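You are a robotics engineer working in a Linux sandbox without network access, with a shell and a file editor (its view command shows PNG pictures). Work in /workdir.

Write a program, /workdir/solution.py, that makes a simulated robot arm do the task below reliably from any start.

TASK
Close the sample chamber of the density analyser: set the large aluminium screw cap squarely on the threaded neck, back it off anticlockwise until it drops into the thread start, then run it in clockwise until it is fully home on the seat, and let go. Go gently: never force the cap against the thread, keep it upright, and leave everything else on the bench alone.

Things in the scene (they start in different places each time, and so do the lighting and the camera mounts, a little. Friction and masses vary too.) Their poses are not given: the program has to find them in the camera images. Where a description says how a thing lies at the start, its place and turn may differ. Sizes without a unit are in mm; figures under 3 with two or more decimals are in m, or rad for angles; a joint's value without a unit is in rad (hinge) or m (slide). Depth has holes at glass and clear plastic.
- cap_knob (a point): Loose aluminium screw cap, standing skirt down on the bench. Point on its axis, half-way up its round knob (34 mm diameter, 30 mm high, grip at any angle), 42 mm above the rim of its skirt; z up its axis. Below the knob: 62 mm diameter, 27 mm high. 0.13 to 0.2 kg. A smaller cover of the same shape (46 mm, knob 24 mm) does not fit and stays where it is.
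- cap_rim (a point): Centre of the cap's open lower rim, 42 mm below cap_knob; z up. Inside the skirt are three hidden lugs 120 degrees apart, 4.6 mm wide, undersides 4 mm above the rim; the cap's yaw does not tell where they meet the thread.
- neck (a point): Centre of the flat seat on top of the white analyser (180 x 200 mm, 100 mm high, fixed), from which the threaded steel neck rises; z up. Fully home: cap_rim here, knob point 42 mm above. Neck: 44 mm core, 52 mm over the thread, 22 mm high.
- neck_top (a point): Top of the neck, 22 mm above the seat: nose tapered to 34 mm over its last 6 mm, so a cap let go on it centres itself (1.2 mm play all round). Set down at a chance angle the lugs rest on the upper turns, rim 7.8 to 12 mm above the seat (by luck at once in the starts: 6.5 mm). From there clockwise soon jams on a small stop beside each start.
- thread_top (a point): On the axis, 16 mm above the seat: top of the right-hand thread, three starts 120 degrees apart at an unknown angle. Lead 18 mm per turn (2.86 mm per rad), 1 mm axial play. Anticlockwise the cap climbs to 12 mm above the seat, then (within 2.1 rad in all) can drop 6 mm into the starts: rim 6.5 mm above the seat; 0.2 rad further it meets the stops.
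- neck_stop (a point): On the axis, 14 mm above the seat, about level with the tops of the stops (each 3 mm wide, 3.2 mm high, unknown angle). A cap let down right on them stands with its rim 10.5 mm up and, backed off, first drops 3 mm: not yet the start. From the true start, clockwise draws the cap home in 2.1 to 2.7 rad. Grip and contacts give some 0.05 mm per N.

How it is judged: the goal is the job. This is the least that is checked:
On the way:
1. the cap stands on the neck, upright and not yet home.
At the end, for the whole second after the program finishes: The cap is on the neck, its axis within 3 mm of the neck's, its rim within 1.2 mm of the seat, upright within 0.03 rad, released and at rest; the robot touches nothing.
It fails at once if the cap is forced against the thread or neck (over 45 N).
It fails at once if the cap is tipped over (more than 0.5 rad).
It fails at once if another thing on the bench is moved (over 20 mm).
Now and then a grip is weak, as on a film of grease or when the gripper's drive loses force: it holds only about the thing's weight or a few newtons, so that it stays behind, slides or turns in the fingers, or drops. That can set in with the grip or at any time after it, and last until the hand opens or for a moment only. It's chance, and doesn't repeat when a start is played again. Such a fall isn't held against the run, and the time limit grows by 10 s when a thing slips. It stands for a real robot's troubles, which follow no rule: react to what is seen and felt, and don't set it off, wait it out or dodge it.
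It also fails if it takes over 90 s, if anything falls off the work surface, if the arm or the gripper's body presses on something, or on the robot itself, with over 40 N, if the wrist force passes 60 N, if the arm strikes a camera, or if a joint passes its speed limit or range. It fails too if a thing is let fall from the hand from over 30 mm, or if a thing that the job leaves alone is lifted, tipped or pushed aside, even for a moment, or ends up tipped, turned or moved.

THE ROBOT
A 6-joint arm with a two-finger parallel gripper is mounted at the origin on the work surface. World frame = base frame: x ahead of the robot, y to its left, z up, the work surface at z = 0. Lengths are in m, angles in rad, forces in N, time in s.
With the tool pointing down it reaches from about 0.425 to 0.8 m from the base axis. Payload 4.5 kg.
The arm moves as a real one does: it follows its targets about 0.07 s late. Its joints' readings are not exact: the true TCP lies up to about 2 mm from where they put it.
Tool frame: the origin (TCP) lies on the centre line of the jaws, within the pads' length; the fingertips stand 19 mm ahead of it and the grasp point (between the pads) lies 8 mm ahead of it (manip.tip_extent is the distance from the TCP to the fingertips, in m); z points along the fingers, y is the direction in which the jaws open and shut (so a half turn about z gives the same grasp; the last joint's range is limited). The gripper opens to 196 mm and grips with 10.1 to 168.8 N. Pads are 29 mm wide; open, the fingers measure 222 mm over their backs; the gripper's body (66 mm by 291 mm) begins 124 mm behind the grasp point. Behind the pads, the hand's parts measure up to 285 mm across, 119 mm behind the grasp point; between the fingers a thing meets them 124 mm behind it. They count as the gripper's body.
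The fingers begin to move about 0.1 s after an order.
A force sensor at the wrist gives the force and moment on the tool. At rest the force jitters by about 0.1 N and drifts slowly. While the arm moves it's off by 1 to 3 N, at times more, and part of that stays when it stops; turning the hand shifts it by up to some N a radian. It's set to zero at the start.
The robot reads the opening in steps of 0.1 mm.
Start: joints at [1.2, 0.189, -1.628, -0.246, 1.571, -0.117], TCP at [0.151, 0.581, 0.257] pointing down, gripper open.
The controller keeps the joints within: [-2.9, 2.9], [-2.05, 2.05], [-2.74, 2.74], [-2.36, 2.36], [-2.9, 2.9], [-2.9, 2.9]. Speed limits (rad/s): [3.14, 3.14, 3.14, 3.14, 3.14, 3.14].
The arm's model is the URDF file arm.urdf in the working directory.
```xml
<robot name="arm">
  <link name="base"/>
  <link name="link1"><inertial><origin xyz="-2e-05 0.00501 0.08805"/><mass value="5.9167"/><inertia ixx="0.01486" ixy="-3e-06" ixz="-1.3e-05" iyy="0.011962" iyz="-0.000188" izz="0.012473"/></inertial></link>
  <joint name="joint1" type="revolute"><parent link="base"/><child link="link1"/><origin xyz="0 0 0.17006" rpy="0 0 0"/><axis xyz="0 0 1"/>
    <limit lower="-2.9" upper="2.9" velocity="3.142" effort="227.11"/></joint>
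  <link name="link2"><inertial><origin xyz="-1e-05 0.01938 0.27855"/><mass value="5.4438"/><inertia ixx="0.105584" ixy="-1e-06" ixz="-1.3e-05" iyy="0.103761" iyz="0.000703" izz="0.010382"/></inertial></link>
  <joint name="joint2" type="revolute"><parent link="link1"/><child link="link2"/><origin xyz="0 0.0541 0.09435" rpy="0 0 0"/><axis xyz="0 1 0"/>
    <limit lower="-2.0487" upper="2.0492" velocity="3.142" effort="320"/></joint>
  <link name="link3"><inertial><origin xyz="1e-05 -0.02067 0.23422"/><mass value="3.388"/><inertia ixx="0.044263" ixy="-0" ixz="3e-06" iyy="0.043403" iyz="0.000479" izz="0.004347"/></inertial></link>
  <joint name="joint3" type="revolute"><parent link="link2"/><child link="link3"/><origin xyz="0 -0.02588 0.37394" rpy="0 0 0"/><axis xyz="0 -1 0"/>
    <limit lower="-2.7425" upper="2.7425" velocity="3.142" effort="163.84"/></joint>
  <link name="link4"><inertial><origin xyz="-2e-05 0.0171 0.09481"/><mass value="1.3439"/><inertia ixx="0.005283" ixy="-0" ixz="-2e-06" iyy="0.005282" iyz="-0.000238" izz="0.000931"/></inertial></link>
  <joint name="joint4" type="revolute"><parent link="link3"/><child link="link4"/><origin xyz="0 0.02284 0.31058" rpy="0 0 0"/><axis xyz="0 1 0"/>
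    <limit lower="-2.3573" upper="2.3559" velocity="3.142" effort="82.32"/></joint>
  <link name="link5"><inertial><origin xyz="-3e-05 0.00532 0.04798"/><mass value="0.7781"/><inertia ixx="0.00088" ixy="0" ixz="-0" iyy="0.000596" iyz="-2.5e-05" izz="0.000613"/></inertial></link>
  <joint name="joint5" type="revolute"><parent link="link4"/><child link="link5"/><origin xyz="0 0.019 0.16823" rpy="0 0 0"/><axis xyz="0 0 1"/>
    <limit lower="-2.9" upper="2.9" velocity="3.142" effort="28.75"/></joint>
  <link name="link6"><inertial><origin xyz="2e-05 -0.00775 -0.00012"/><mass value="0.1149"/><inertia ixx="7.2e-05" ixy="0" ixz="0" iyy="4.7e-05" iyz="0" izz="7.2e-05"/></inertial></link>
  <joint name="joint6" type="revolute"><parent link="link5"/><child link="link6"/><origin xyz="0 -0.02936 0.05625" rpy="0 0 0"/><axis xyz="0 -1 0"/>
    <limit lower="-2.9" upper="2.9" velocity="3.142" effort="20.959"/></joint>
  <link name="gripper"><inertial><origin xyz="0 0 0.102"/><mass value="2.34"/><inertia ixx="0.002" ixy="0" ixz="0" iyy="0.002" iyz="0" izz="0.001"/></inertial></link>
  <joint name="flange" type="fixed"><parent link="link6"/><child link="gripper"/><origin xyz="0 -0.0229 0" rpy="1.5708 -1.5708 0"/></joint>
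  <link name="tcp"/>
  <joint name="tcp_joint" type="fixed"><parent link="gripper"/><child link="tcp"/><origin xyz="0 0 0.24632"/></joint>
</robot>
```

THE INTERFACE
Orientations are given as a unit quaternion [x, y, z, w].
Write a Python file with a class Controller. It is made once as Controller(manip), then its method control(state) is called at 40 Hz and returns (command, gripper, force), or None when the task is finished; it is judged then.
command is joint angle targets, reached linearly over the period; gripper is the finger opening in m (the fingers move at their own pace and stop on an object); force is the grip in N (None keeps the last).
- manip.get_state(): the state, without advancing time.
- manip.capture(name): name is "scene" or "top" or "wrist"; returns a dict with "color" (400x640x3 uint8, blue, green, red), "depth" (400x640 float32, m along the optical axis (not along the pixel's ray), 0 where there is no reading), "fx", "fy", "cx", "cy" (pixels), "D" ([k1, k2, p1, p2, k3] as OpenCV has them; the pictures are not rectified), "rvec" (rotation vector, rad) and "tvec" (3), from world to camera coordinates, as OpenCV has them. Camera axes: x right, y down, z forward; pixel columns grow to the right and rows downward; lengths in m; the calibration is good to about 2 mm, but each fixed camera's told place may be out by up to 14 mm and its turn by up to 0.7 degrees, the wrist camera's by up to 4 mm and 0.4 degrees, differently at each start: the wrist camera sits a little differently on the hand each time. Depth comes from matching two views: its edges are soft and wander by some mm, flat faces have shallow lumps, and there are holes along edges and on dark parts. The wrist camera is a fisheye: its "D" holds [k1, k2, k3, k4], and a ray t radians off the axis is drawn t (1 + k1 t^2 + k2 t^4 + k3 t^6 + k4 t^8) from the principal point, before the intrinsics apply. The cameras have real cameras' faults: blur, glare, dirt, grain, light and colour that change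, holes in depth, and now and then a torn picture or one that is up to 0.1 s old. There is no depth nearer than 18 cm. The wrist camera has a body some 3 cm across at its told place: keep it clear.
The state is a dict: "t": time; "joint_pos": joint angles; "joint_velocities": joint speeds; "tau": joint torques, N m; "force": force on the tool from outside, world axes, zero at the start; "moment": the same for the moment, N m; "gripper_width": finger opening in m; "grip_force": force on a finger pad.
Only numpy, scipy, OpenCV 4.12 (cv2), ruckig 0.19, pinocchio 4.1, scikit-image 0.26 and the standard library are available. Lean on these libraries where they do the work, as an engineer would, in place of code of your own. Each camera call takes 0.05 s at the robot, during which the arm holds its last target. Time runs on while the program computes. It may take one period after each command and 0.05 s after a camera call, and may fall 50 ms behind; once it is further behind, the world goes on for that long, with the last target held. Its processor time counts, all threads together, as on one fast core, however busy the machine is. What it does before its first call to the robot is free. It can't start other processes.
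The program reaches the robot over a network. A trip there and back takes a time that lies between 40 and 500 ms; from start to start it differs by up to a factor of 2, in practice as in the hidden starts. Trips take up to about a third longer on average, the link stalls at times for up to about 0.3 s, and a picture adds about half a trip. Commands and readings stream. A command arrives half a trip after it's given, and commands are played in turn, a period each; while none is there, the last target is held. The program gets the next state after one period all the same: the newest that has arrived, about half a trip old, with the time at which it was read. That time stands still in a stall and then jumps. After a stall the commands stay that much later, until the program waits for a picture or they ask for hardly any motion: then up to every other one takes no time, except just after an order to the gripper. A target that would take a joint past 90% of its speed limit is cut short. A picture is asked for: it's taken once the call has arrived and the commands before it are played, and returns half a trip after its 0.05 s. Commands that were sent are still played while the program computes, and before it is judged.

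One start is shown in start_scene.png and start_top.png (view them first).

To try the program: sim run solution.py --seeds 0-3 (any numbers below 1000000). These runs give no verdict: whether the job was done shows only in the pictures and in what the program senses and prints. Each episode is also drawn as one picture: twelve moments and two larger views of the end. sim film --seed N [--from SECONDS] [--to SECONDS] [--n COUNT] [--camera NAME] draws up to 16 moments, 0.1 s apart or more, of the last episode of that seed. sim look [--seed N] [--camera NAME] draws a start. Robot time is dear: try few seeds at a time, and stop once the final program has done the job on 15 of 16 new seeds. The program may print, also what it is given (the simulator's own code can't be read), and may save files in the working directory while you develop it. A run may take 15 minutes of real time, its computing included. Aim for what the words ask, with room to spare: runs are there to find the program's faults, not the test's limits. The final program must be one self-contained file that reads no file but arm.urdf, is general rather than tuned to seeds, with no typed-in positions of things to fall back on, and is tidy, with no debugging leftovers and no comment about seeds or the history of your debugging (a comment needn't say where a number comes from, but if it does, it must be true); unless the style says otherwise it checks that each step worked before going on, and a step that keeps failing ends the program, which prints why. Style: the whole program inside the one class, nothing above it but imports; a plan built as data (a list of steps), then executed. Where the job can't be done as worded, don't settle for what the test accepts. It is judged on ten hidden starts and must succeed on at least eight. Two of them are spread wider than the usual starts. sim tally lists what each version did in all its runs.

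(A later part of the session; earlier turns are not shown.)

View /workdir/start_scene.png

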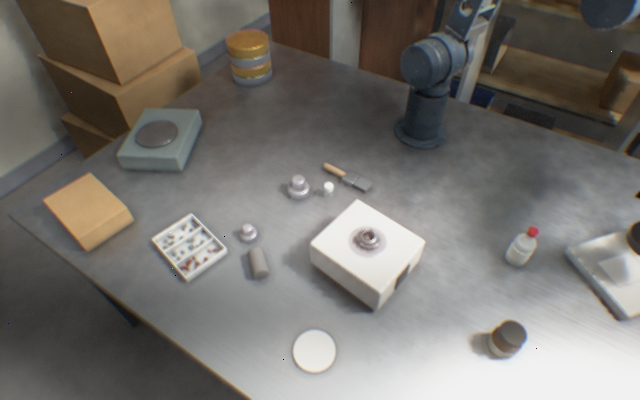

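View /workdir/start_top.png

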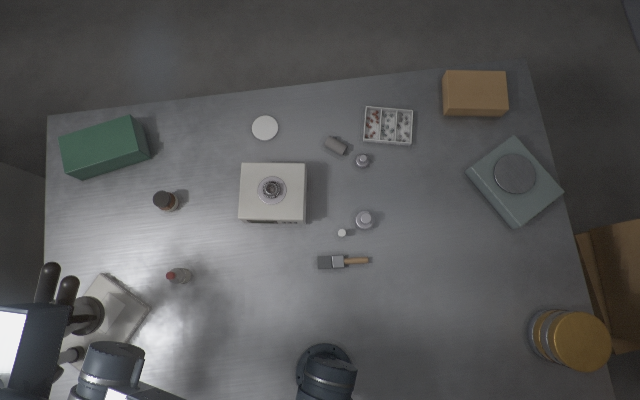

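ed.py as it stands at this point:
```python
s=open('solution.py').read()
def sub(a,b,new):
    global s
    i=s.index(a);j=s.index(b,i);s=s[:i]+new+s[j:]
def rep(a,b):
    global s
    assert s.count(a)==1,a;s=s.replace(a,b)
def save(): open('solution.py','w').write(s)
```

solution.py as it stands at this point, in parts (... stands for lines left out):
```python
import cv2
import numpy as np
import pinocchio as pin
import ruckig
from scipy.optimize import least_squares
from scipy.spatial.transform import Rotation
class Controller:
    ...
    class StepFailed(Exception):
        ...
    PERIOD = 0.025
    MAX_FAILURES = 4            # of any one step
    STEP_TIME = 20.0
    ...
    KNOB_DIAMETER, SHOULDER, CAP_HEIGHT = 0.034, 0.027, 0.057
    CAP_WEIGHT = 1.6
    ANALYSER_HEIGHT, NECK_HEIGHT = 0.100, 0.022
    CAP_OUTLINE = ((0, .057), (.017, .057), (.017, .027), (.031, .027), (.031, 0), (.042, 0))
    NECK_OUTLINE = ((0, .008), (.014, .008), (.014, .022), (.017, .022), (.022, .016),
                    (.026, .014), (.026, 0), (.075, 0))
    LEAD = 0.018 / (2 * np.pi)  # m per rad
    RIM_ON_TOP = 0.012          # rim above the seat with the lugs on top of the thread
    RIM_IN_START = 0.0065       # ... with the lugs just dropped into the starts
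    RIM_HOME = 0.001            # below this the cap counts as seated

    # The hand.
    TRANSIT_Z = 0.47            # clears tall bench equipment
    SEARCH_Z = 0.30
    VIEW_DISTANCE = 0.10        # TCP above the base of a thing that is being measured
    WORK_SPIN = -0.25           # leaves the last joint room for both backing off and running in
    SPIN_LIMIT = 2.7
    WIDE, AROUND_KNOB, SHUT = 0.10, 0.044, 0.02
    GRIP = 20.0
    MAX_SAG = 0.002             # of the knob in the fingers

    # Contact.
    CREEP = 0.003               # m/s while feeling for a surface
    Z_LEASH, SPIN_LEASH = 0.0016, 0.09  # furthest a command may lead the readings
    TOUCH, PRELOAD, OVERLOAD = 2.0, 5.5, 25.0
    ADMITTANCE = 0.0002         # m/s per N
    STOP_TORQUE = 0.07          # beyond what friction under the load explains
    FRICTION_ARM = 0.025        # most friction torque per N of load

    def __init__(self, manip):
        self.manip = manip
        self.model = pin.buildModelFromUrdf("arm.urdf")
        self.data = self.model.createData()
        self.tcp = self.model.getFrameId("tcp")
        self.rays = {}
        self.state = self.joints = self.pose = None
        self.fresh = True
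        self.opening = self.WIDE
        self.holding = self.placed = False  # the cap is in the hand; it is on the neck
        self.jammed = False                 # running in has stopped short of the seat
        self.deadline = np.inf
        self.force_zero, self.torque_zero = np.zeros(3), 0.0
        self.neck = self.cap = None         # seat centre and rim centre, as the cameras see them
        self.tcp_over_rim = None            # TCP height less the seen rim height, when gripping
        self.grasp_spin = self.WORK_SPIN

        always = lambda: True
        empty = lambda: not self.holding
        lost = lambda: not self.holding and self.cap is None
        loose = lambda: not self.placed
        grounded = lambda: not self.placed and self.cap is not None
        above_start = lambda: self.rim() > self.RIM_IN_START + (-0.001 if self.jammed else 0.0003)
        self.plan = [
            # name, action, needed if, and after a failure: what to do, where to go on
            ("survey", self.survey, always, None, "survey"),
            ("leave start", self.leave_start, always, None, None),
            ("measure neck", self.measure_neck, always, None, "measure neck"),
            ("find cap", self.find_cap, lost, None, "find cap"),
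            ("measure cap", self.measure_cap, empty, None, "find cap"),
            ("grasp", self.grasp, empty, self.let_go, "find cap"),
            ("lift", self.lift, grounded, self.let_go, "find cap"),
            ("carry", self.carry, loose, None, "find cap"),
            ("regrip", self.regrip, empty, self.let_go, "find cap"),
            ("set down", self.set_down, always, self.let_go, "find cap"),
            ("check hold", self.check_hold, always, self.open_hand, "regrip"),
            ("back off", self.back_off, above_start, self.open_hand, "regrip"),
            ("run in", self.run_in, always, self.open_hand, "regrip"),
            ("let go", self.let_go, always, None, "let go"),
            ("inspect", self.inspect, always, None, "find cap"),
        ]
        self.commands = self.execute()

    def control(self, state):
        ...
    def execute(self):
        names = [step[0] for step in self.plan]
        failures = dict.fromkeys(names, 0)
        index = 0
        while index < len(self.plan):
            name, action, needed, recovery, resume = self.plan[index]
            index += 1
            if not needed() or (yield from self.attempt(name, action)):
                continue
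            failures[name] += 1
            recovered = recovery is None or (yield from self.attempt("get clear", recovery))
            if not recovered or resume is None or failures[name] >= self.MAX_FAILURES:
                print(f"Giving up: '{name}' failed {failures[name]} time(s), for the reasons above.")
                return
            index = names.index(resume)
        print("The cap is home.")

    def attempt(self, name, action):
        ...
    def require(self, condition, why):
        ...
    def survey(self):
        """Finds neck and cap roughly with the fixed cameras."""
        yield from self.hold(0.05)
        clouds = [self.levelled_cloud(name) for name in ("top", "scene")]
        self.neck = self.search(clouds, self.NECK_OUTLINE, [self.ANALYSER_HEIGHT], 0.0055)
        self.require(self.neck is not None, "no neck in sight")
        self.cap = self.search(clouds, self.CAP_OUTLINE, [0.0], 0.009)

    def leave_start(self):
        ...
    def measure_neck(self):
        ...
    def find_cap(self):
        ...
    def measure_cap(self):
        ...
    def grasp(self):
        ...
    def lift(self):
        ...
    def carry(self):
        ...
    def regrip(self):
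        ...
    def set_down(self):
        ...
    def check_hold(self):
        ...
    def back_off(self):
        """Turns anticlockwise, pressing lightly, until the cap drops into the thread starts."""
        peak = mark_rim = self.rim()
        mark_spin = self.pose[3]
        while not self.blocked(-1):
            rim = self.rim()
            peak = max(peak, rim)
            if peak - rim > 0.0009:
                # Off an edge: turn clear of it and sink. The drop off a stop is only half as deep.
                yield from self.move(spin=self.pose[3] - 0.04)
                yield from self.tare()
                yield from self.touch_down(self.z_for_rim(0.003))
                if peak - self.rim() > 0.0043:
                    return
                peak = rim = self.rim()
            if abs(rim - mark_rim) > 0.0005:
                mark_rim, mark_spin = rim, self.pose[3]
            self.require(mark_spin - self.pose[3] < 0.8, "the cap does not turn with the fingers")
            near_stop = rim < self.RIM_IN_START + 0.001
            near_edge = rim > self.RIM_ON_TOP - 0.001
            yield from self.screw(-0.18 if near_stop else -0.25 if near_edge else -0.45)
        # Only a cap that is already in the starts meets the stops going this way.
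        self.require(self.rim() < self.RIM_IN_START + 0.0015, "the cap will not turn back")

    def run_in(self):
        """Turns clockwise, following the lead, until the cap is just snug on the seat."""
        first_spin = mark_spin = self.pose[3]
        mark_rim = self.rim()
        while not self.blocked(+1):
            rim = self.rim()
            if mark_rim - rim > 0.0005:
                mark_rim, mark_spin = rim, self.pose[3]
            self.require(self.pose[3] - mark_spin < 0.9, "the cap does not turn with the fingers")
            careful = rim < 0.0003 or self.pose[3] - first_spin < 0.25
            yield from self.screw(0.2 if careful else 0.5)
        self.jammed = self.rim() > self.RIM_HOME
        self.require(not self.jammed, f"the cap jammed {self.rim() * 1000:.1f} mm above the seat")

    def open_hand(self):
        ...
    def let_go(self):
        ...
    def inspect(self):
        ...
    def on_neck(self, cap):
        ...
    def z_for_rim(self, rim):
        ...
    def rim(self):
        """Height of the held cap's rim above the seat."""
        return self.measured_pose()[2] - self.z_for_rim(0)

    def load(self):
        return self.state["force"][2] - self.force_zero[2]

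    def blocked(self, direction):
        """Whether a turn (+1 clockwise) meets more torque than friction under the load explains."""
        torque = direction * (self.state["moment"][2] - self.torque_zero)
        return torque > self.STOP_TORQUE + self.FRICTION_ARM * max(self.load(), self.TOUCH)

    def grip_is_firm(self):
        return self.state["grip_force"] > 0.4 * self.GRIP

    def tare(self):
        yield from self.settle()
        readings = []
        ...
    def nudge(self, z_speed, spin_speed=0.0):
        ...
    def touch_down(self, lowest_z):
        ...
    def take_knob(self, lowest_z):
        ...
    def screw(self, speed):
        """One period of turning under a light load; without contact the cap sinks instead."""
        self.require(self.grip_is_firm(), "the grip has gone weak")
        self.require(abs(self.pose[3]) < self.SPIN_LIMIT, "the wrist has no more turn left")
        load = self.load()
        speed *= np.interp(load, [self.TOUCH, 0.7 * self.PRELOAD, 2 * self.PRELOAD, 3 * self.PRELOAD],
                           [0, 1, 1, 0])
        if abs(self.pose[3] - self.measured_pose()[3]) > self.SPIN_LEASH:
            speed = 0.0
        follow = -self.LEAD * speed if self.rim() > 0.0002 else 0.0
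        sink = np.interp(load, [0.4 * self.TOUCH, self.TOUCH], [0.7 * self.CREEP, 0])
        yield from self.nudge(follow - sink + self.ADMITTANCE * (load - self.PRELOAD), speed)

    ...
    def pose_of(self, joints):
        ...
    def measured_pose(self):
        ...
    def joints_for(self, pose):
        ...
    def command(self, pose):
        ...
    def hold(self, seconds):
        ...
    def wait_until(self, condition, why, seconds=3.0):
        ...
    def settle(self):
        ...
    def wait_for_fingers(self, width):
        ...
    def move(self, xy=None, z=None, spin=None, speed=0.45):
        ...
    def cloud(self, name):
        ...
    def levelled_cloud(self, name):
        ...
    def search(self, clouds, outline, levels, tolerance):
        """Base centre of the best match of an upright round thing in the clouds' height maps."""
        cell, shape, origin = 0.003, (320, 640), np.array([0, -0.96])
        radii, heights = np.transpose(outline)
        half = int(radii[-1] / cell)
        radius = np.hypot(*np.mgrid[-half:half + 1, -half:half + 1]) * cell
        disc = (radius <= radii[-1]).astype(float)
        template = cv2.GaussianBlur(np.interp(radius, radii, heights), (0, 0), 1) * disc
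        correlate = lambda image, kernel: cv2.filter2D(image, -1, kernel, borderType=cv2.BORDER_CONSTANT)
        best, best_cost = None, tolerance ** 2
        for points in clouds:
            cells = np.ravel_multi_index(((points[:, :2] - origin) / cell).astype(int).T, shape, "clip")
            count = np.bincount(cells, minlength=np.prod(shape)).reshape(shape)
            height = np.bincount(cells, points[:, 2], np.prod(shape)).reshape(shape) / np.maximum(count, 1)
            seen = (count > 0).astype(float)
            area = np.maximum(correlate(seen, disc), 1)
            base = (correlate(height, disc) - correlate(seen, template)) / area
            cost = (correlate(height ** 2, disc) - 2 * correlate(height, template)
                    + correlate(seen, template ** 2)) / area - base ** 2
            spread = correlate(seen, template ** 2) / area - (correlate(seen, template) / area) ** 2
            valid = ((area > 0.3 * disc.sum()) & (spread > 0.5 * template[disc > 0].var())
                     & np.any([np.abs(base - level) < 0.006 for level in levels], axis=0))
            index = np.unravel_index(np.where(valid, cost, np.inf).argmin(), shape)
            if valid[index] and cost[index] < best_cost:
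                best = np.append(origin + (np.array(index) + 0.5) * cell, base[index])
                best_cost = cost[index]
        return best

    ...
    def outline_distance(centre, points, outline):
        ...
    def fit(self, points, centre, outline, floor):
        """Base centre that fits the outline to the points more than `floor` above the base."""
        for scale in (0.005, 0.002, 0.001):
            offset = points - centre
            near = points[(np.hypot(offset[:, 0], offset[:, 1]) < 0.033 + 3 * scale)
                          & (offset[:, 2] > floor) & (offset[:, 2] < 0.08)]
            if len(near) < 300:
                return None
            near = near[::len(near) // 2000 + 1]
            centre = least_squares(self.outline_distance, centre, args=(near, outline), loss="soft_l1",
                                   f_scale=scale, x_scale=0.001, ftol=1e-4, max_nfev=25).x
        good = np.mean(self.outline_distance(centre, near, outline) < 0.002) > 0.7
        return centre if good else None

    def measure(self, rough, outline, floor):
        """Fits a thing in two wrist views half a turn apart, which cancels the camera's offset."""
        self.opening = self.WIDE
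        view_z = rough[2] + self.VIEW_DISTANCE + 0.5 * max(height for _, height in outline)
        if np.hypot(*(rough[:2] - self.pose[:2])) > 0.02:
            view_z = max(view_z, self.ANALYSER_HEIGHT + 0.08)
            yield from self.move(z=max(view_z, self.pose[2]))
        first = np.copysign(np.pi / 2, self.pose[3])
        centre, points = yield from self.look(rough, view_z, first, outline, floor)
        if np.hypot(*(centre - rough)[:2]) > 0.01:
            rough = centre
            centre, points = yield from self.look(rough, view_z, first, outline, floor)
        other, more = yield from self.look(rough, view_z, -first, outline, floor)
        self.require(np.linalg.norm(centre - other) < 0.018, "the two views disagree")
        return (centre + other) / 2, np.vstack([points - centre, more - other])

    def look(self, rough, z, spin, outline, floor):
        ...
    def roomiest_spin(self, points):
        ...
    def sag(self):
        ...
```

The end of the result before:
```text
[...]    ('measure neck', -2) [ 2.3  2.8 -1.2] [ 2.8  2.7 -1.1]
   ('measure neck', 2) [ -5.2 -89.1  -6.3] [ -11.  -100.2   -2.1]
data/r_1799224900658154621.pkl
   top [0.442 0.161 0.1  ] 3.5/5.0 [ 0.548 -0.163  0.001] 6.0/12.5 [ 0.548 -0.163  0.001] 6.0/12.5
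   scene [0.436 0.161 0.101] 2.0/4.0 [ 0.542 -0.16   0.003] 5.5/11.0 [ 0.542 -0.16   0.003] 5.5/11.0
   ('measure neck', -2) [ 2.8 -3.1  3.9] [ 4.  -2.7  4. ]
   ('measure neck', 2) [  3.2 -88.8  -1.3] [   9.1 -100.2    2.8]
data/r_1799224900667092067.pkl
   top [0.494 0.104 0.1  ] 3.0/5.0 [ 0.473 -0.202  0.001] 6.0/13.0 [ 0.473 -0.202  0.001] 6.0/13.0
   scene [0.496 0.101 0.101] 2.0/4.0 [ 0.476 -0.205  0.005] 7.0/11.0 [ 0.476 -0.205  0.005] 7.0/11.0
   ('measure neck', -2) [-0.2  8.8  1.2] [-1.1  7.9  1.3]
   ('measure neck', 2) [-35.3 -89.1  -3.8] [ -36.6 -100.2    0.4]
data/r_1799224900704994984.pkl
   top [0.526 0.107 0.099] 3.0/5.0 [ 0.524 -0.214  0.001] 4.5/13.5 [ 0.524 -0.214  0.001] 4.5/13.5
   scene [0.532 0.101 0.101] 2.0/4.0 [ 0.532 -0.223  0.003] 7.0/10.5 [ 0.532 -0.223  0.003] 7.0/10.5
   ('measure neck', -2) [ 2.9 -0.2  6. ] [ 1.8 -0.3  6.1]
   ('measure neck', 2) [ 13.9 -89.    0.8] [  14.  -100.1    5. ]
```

```bash
cd /workdir; python3 - <<'E'
from ed import *
sub("            base = (correlate(height, disc)","            index = np.unravel",'''            mean_height, mean_template = correlate(height, disc) / area, correlate(seen, template) / area
            height_variance = correlate(height ** 2, disc) / area - mean_height ** 2
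            template_variance = correlate(seen, template ** 2) / area - mean_template ** 2
            covariance = correlate(height, template) / area - mean_height * mean_template
            base = mean_height - mean_template
            cost = height_variance + template_variance - 2 * covariance
            valid = ((area > 0.3 * disc.sum()) & (cost < 0.7 * height_variance)
                     & (template_variance > 0.5 * template[disc > 0].var())
                     & np.any([np.abs(base - level) < 0.007 for level in levels], axis=0))
''')
sub("        good = np.mean(","    def measure(",'''        on_outline = self.outline_distance(centre, near, outline) < 0.002
        on_top = near[:, 2] - centre[2] > np.max(outline, axis=0)[1] - 0.003
        return centre if on_outline.mean() > 0.7 and on_top.mean() > 0.04 else None

''')
rep("max(height for _, height in outline)","np.max(outline, axis=0)[1]")
rep("[self.ANALYSER_HEIGHT], 0.0055)","[self.ANALYSER_HEIGHT], 0.007)")
save()
E
python3 off.py 2 m
```

```text
data/r_1799224788209912791.pkl
   top [0.568 0.035 0.099] 3.5/nan [ 0.592 -0.34   0.001] 5.0/nan [ 0.592 -0.34   0.001] 5.0/nan
   scene [0.55  0.029 0.1  ] 2.5/nan [ 0.578 -0.346  0.003] 6.5/9.5 [ 0.578 -0.346  0.003] 6.5/9.5
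   ('measure neck', -2) [8.8 5.8 3. ] [8.3 6.1 2.9]
   ('measure neck', 2) [ 6.  15.   3.1] [ 6.1 13.4  3. ]
   ('measure cap', 2) [-2.8  9.4  4.5] [-3.7  9.   2.7]
   ('measure cap', -2) [-6.  -0.   4.1] [-6.2  2.5  2.7]
   ('inspect', 2) [-1.2  5.3  4.7] [-1.2  4.   2.6]
   ('inspect', -2) [ 1.8 -3.8  5. ] [ 1.4 -2.7  2.7]
data/r_1799224788210325492.pkl
   top [0.562 0.272 0.1  ] 3.5/nan [ 0.356 -0.284 -0.   ] 5.0/12.5 [ 0.356 -0.284 -0.   ] 5.0/12.5
   scene [0.568 0.26  0.1  ] 2.0/nan [ 0.364 -0.296  0.002] 7.5/13.0 [ 0.364 -0.296  0.002] 7.5/13.0
   ('measure neck', -2) [-0.2  3.2  3.5] [-1.3  2.9  3.5]
   ('measure neck', 2) [-0.   9.   3.5] [0.5 9.5 3.5]
   ('measure cap', 2) [11.9 -3.1  4.8] [10.3 -4.1  3.2]
   ('measure cap', -2) [ 2.9 -6.1  4.8] [ 3.7 -4.8  3.2]
   ('inspect', 2) [0.4 6.  5.5] [0.8 3.8 3.1]
   ('inspect', -2) [ 0.3 -3.   5.2] [-1.4 -2.4  3.1]
data/r_1799224900600803510.pkl
   top [0.574 0.155 0.1  ] 3.5/nan [ 0.488 -0.343  0.002] 5.0/nan [ 0.488 -0.343  0.002] 5.0/nan
   scene [0.572 0.151 0.1  ] 2.0/nan [ 0.49  -0.346  0.003] 7.0/nan [ 0.49  -0.346  0.003] 7.0/nan
   ('measure neck', -2) [ 2.3  2.8 -1.2] [ 2.8  2.7 -1.1]
   ('measure neck', 2) None None
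data/r_1799224900658154621.pkl
   top [0.442 0.161 0.1  ] 3.5/nan [ 0.548 -0.163  0.001] 6.0/12.5 [ 0.548 -0.163  0.001] 6.0/12.5
   scene [0.436 0.161 0.101] 2.0/nan [ 0.542 -0.16   0.003] 5.5/10.5 [ 0.542 -0.16   0.003] 5.5/10.5
   ('measure neck', -2) [ 2.8 -3.1  3.9] [ 4.  -2.7  4. ]
   ('measure neck', 2) None None
data/r_1799224900667092067.pkl
   top [0.494 0.104 0.1  ] 3.0/nan [ 0.473 -0.202  0.001] 6.0/nan [ 0.473 -0.202  0.001] 6.0/nan
   scene [0.496 0.101 0.101] 2.0/nan [ 0.476 -0.205  0.005] 7.0/9.5 [ 0.476 -0.205  0.005] 7.0/9.5
   ('measure neck', -2) [-0.2  8.8  1.2] [-1.1  7.9  1.3]
   ('measure neck', 2) None None
data/r_1799224900704994984.pkl
   top [0.526 0.107 0.099] 3.0/nan [ 0.524 -0.214  0.001] 4.5/nan [ 0.524 -0.214  0.001] 4.5/nan
   scene [0.532 0.101 0.101] 2.0/nan [ 0.532 -0.223  0.003] 7.0/13.0 [ 0.532 -0.223  0.003] 7.0/13.0
   ('measure neck', -2) [ 2.9 -0.2  6. ] [ 1.8 -0.3  6.1]
   ('measure neck', 2) None None
```

```bash
cd /workdir; cat solution.py devtail.py > dev.py; sim run dev.py --seeds 3-6 | grep -v '  sag\|drawn'; python3 plot.py 4
```

View /workdir/pics/a.png

```text
seed 3: ran (39.51 s, 0.72 s of it while the program computed)
  peaks (forces smoothed over 0.04 s; joint_speed as a share of its limit): {'wrist_N': 10.13, 'joint_speed': 0.73}
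  printed:
    data/r_1799225099352628278.pkl
      0.0 s  survey: done
      3.2 s  leave start: done
      6.9 s  measure neck: done
     11.2 s  measure cap: done
     15.3 s  grasp: done
     16.2 s  lift: done
     21.0 s  carry: done
     22.0 s  set down: done
     22.0 s  check hold: done
     25.1 s  back off: done
     33.4 s  run in: done
     34.4 s  let go: done
    rim seen -0.3 mm above the seat, 0.5 mm off its axis
     37.8 s  inspect: done
    The cap is home.
    neck [0.43952289 0.15936363 0.10390534] tor 0.04323955389301054
seed 4: ran (42.58 s, 0.58 s of it while the program computed)
  peaks (forces smoothed over 0.04 s; joint_speed as a share of its limit): {'wrist_N': 10.04, 'joint_speed': 0.73}
  printed:
    data/r_1799225099209417396.pkl
      0.0 s  survey: done
      3.3 s  leave start: done
      7.2 s  measure neck: done
     11.6 s  measure cap: done
     15.5 s  grasp: done
     16.3 s  lift: done
     21.5 s  carry: done
     22.9 s  set down: done
     22.9 s  check hold: done
     27.9 s  back off: done
     36.6 s  run in: done
     37.6 s  let go: done
    rim seen -0.4 mm above the seat, 0.4 mm off its axis
     40.9 s  inspect: done
    The cap is home.
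    neck [0.57382626 0.15501762 0.09890285] tor 0.04832100645821572
seed 5: ran (42.49 s, 0.62 s of it while the program computed)
  peaks (forces smoothed over 0.04 s; joint_speed as a share of its limit): {'wrist_N': 11.27, 'joint_speed': 0.73}
  printed:
    data/r_1799225099244980191.pkl
      0.0 s  survey: done
      3.6 s  leave start: done
      7.3 s  measure neck: done
     11.4 s  measure cap: done
     15.5 s  grasp: done
     16.3 s  lift: done
     21.0 s  carry: done
     22.6 s  set down: done
     22.6 s  check hold: done
     27.7 s  back off: done
     36.6 s  run in: done
     37.6 s  let go: done
    rim seen -0.4 mm above the seat, 0.6 mm off its axis
     40.8 s  inspect: done
    The cap is home.
    neck [0.49368659 0.10652595 0.10122197] tor 0.04590842417779981
seed 6: ran (40.09 s, 0.62 s of it while the program computed)
  peaks (forces smoothed over 0.04 s; joint_speed as a share of its limit): {'wrist_N': 16.83, 'joint_speed': 0.73}
  printed:
    data/r_1799225099365781017.pkl
      0.0 s  survey: done
      3.4 s  leave start: done
      7.2 s  measure neck: done
     11.3 s  measure cap: done
     16.0 s  grasp: done
     16.8 s  lift: done
     21.8 s  carry: done
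     22.9 s  set down: done
     22.9 s  check hold: done
     26.1 s  back off: done
     33.9 s  run in: done
     34.9 s  let go: done
    rim seen -0.3 mm above the seat, 0.4 mm off its axis
     38.4 s  inspect: done
    The cap is home.
    neck [0.53256457 0.10214378 0.10612865] tor 0.04089717830286245
4 run
```

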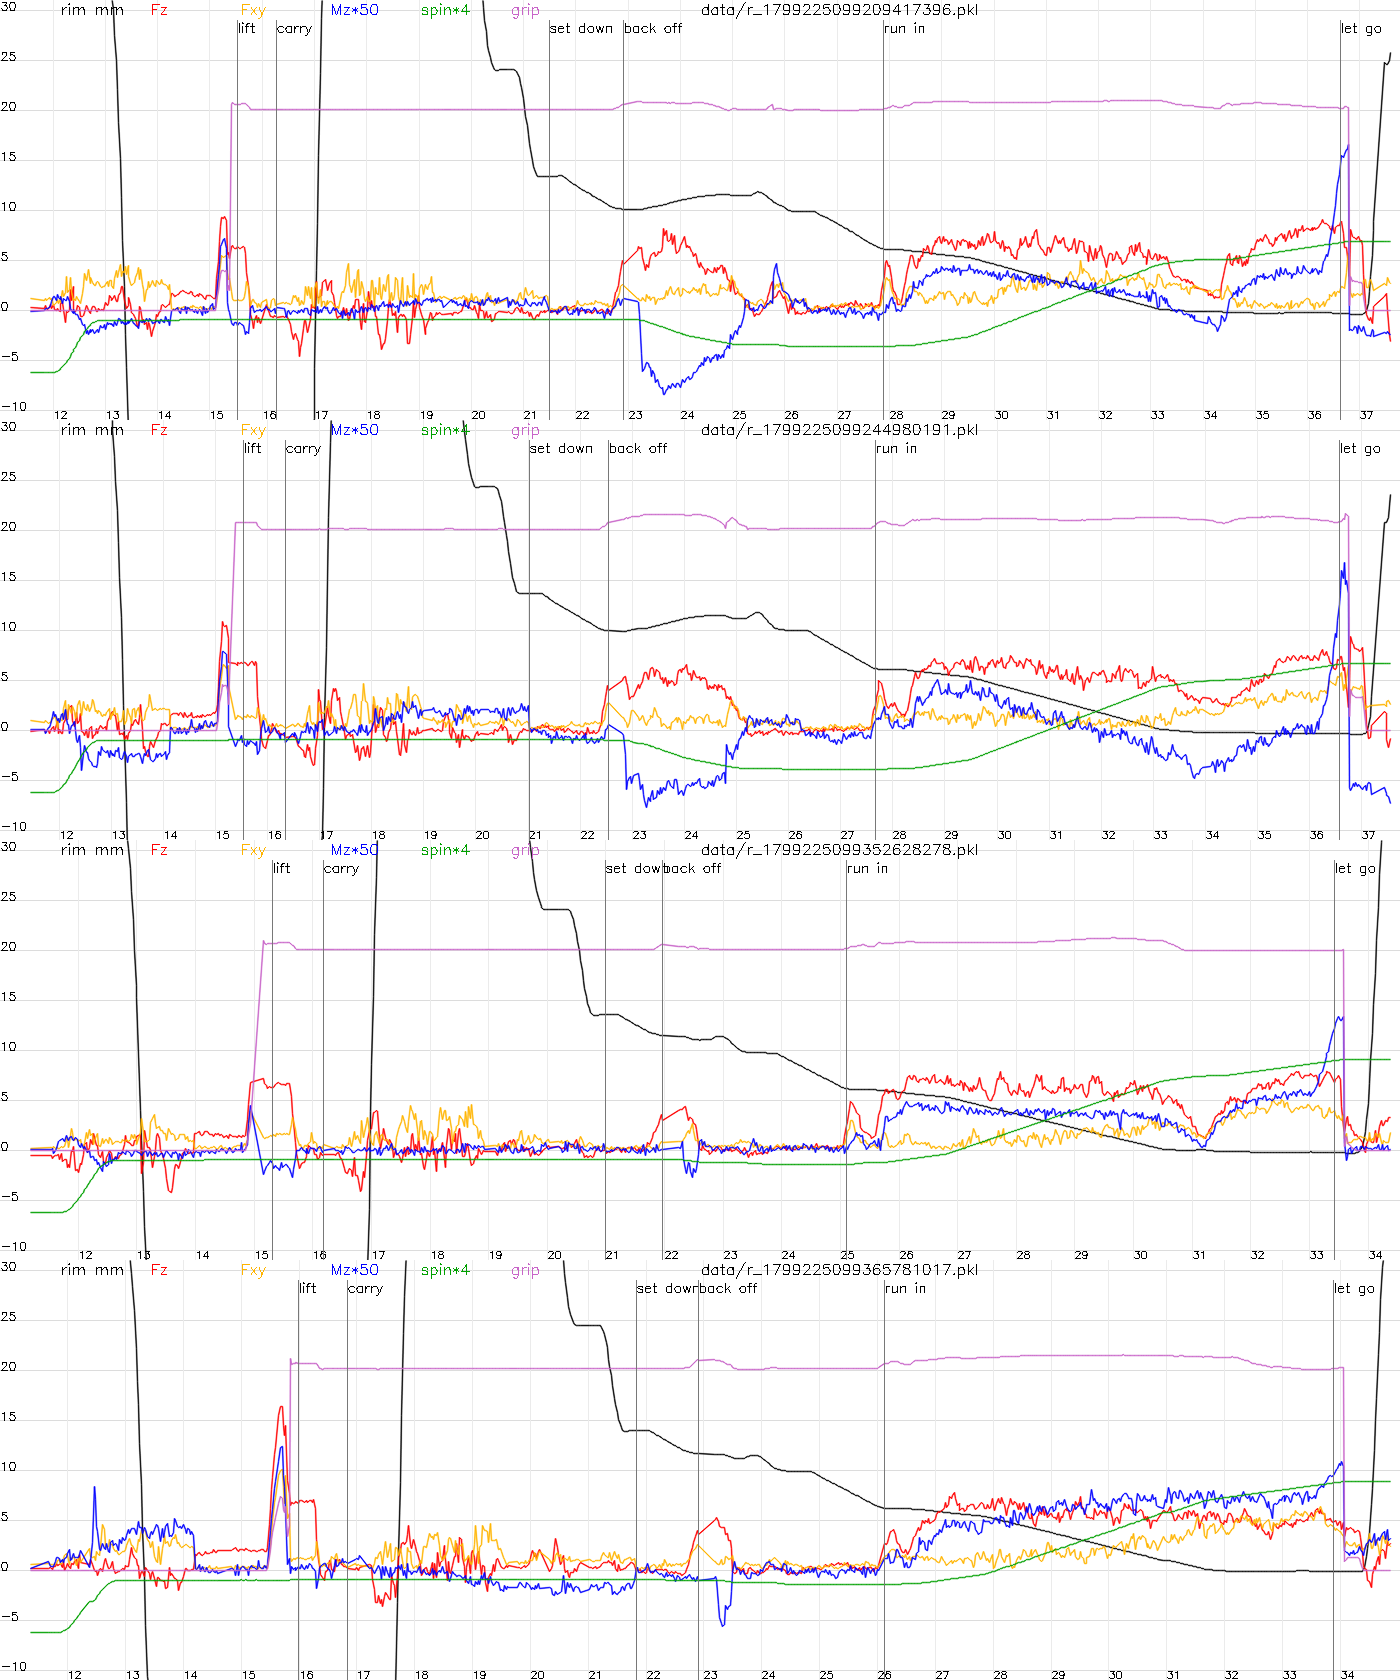

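```bash
cd /workdir; python3 - <<'E'
from ed import *
rep("RIM_HOME = 0.001 ","RIM_HOME = 0.0006")
sub("    STOP_TORQUE =","    def __init__",'''    FRICTION_ARM = 0.014        # usual friction torque per N of load
    STOP_TORQUE = 0.13          # beyond that friction
    DRIFT_RATE = 1.5            # per rad, at which the torque's zero follows its drift

''')
sub("    def blocked","    def grip_is_firm",'''    def excess_torque(self, direction):
        """Torque against a turn (+1 clockwise) beyond the friction that the load explains."""
        torque = direction * (self.state["moment"][2] - self.torque_zero)
        return torque - self.FRICTION_ARM * max(self.load(), 0)

''')
rep("while not self.blocked(-1):","while self.excess_torque(-1) < self.STOP_TORQUE:")
rep("while not self.blocked(+1):","while self.excess_torque(+1) < self.STOP_TORQUE:")
rep('''        follow = -self.LEAD''','''        self.torque_zero += self.DRIFT_RATE * speed * self.PERIOD * self.excess_torque(np.sign(speed))
        follow = -self.LEAD''')
rep('''                if peak - self.rim() > 0.0043:''','''                yield from self.check_hold()
                if peak - self.rim() > 0.0043:''')
rep('''for the reasons above.")
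''','''for the reasons above.")
                if self.placed and self.opening == self.AROUND_KNOB:
                    yield from self.attempt("get clear", self.let_go)
''')
save()
E
cat > inj.py <<'E'

_Dev = Controller
class Controller(_Dev):
    done=set()
    def once(s,k):
        r=k not in s.done; s.done=s.done|{k}; return r
    def carry(s):
        if s.once('a'):
            s.cap=None
            yield from s.move(z=s.z_for_rim(.04)); d=s.pose[:2]-s.neck[:2]
            yield from s.move(xy=s.neck[:2]+.064*d/np.linalg.norm(d)); yield from s.move(z=s.z_for_rim(.006),speed=.05); yield from s.settle()
            yield from s.open_hand(); raise s.StepFailed('INJECTED left on deck')
        yield from super().carry()
    def set_down(s):
        if s.once('b'):
            s.cap=None; raise s.StepFailed('INJECTED lost on neck')
        yield from super().set_down()
    def screw(s,v):
        if v>0 and s.rim()<.003 and s.once('c'): raise s.StepFailed('INJECTED slip')
        yield from super().screw(v)
E
cat solution.py devtail.py inj.py > devinj.py; sim run devinj.py --seeds 7-8 | grep -v '  sag'; python3 plot.py 2
```

View /workdir/pics/a.png

```text
seed 7: stopped at 76.52 s: the program stopped with an error, or used up its computing time (76.52 s, 1.03 s of it while the program computed)
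  peaks (forces smoothed over 0.04 s; joint_speed as a share of its limit): {'wrist_N': 12.08, 'joint_speed': 0.73}
  printed:
    Traceback (most recent call last):
      File "/workdir/devinj.py", line 619, in control
        pickle.dump((s.log, s.pics), open(s.fn, 'wb')); print('neck', s.neck, 'tor', s.tcp_over_rim)
        ~~~~~~~~~~~^^^^^^^^^^^^^^^^^^^^^^^^^^^^^^^^^^^
    OSError: [Errno 27] File too large
    data/r_1799225288208178198.pkl
      0.0 s  survey: done
      3.6 s  leave start: done
      7.3 s  measure neck: done
     13.3 s  measure cap: done
     17.6 s  grasp: done
     18.4 s  lift: done
     22.4 s  carry failed: INJECTED left on deck
     24.4 s  find cap: done
     28.4 s  measure cap: done
     33.0 s  grasp: done
     33.7 s  lift: done
     37.5 s  carry: done
     37.5 s  set down failed: INJECTED lost on neck
     38.5 s  get clear: done
     40.5 s  find cap: done
     44.6 s  measure cap: done
     49.1 s  grasp: done
     49.9 s  set down: done
     49.9 s  check hold: done
     56.2 s  back off: done
     59.8 s  run in failed: INJECTED slip
     60.1 s  get clear: done
     65.4 s  regrip: done
     65.5 s  set down: done
     65.5 s  check hold: done
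     71.9 s  run in: done
     72.9 s  let go: done
    rim seen -0.4 mm above the seat, 1.0 mm off its axis
     76.2 s  inspect: done
    The cap is home.
seed 8: stopped at 86.82 s: the program stopped with an error, or used up its computing time (86.82 s, 0.99 s of it while the program computed)
  peaks (forces smoothed over 0.04 s; joint_speed as a share of its limit): {'wrist_N': 11.97, 'joint_speed': 0.73}
  printed:
    Traceback (most recent call last):
      File "/workdir/devinj.py", line 619, in control
        pickle.dump((s.log, s.pics), open(s.fn, 'wb')); print('neck', s.neck, 'tor', s.tcp_over_rim)
        ~~~~~~~~~~~^^^^^^^^^^^^^^^^^^^^^^^^^^^^^^^^^^^
    OSError: [Errno 27] File too large
    data/r_1799225288208246388.pkl
      0.0 s  survey: done
      3.2 s  leave start: done
      7.1 s  measure neck: done
     12.1 s  measure cap: done
     16.3 s  grasp: done
     17.7 s  lift failed: weak grip, the cap slid 5 mm
     18.8 s  get clear: done
     22.8 s  measure cap: done
     27.6 s  grasp: done
     28.4 s  lift: done
     32.5 s  carry failed: INJECTED left on deck
     34.6 s  find cap: done
     38.5 s  measure cap: done
     43.2 s  grasp: done
     43.9 s  lift: done
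     47.6 s  carry: done
     47.6 s  set down failed: INJECTED lost on neck
     48.6 s  get clear: done
     50.7 s  find cap: done
     54.6 s  measure cap: done
     59.3 s  grasp: done
     60.4 s  set down: done
     60.4 s  check hold: done
     66.8 s  back off: done
     70.2 s  run in failed: INJECTED slip
     70.6 s  get clear: done
     75.9 s  regrip: done
     75.9 s  set down: done
     75.9 s  check hold: done
     82.2 s  run in: done
     83.2 s  let go: done
    rim seen -0.3 mm above the seat, 0.6 mm off its axis
     86.5 s  inspect: done
    The cap is home.
seed 7 drawn, picture: /workdir/pics/film_22_7.png
seed 8 drawn, picture: /workdir/pics/film_22_8.png
2 run
Traceback (most recent call last):
  File "/workdir/plot.py", line 20, in <module>
    cv2.imwrite('pics/a.png',np.vstack([plot(f,('grasp','lift','carry','set down','back off','run in','let go')) for f in fs]))
                                        ~~~~^^^^^^^^^^^^^^^^^^^^^^^^^^^^^^^^^^^^^^^^^^^^^^^^^^^^^^^^^^^^^^^^^^^^
  File "/workdir/plot.py", line 4, in plot
    log,_=pickle.load(open(f,'rb'));L=[l for l in log if l[1] in steps]
          ~~~~~~~~~~~^^^^^^^^^^^^^^
_pickle.UnpicklingError: pickle data was truncated
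```

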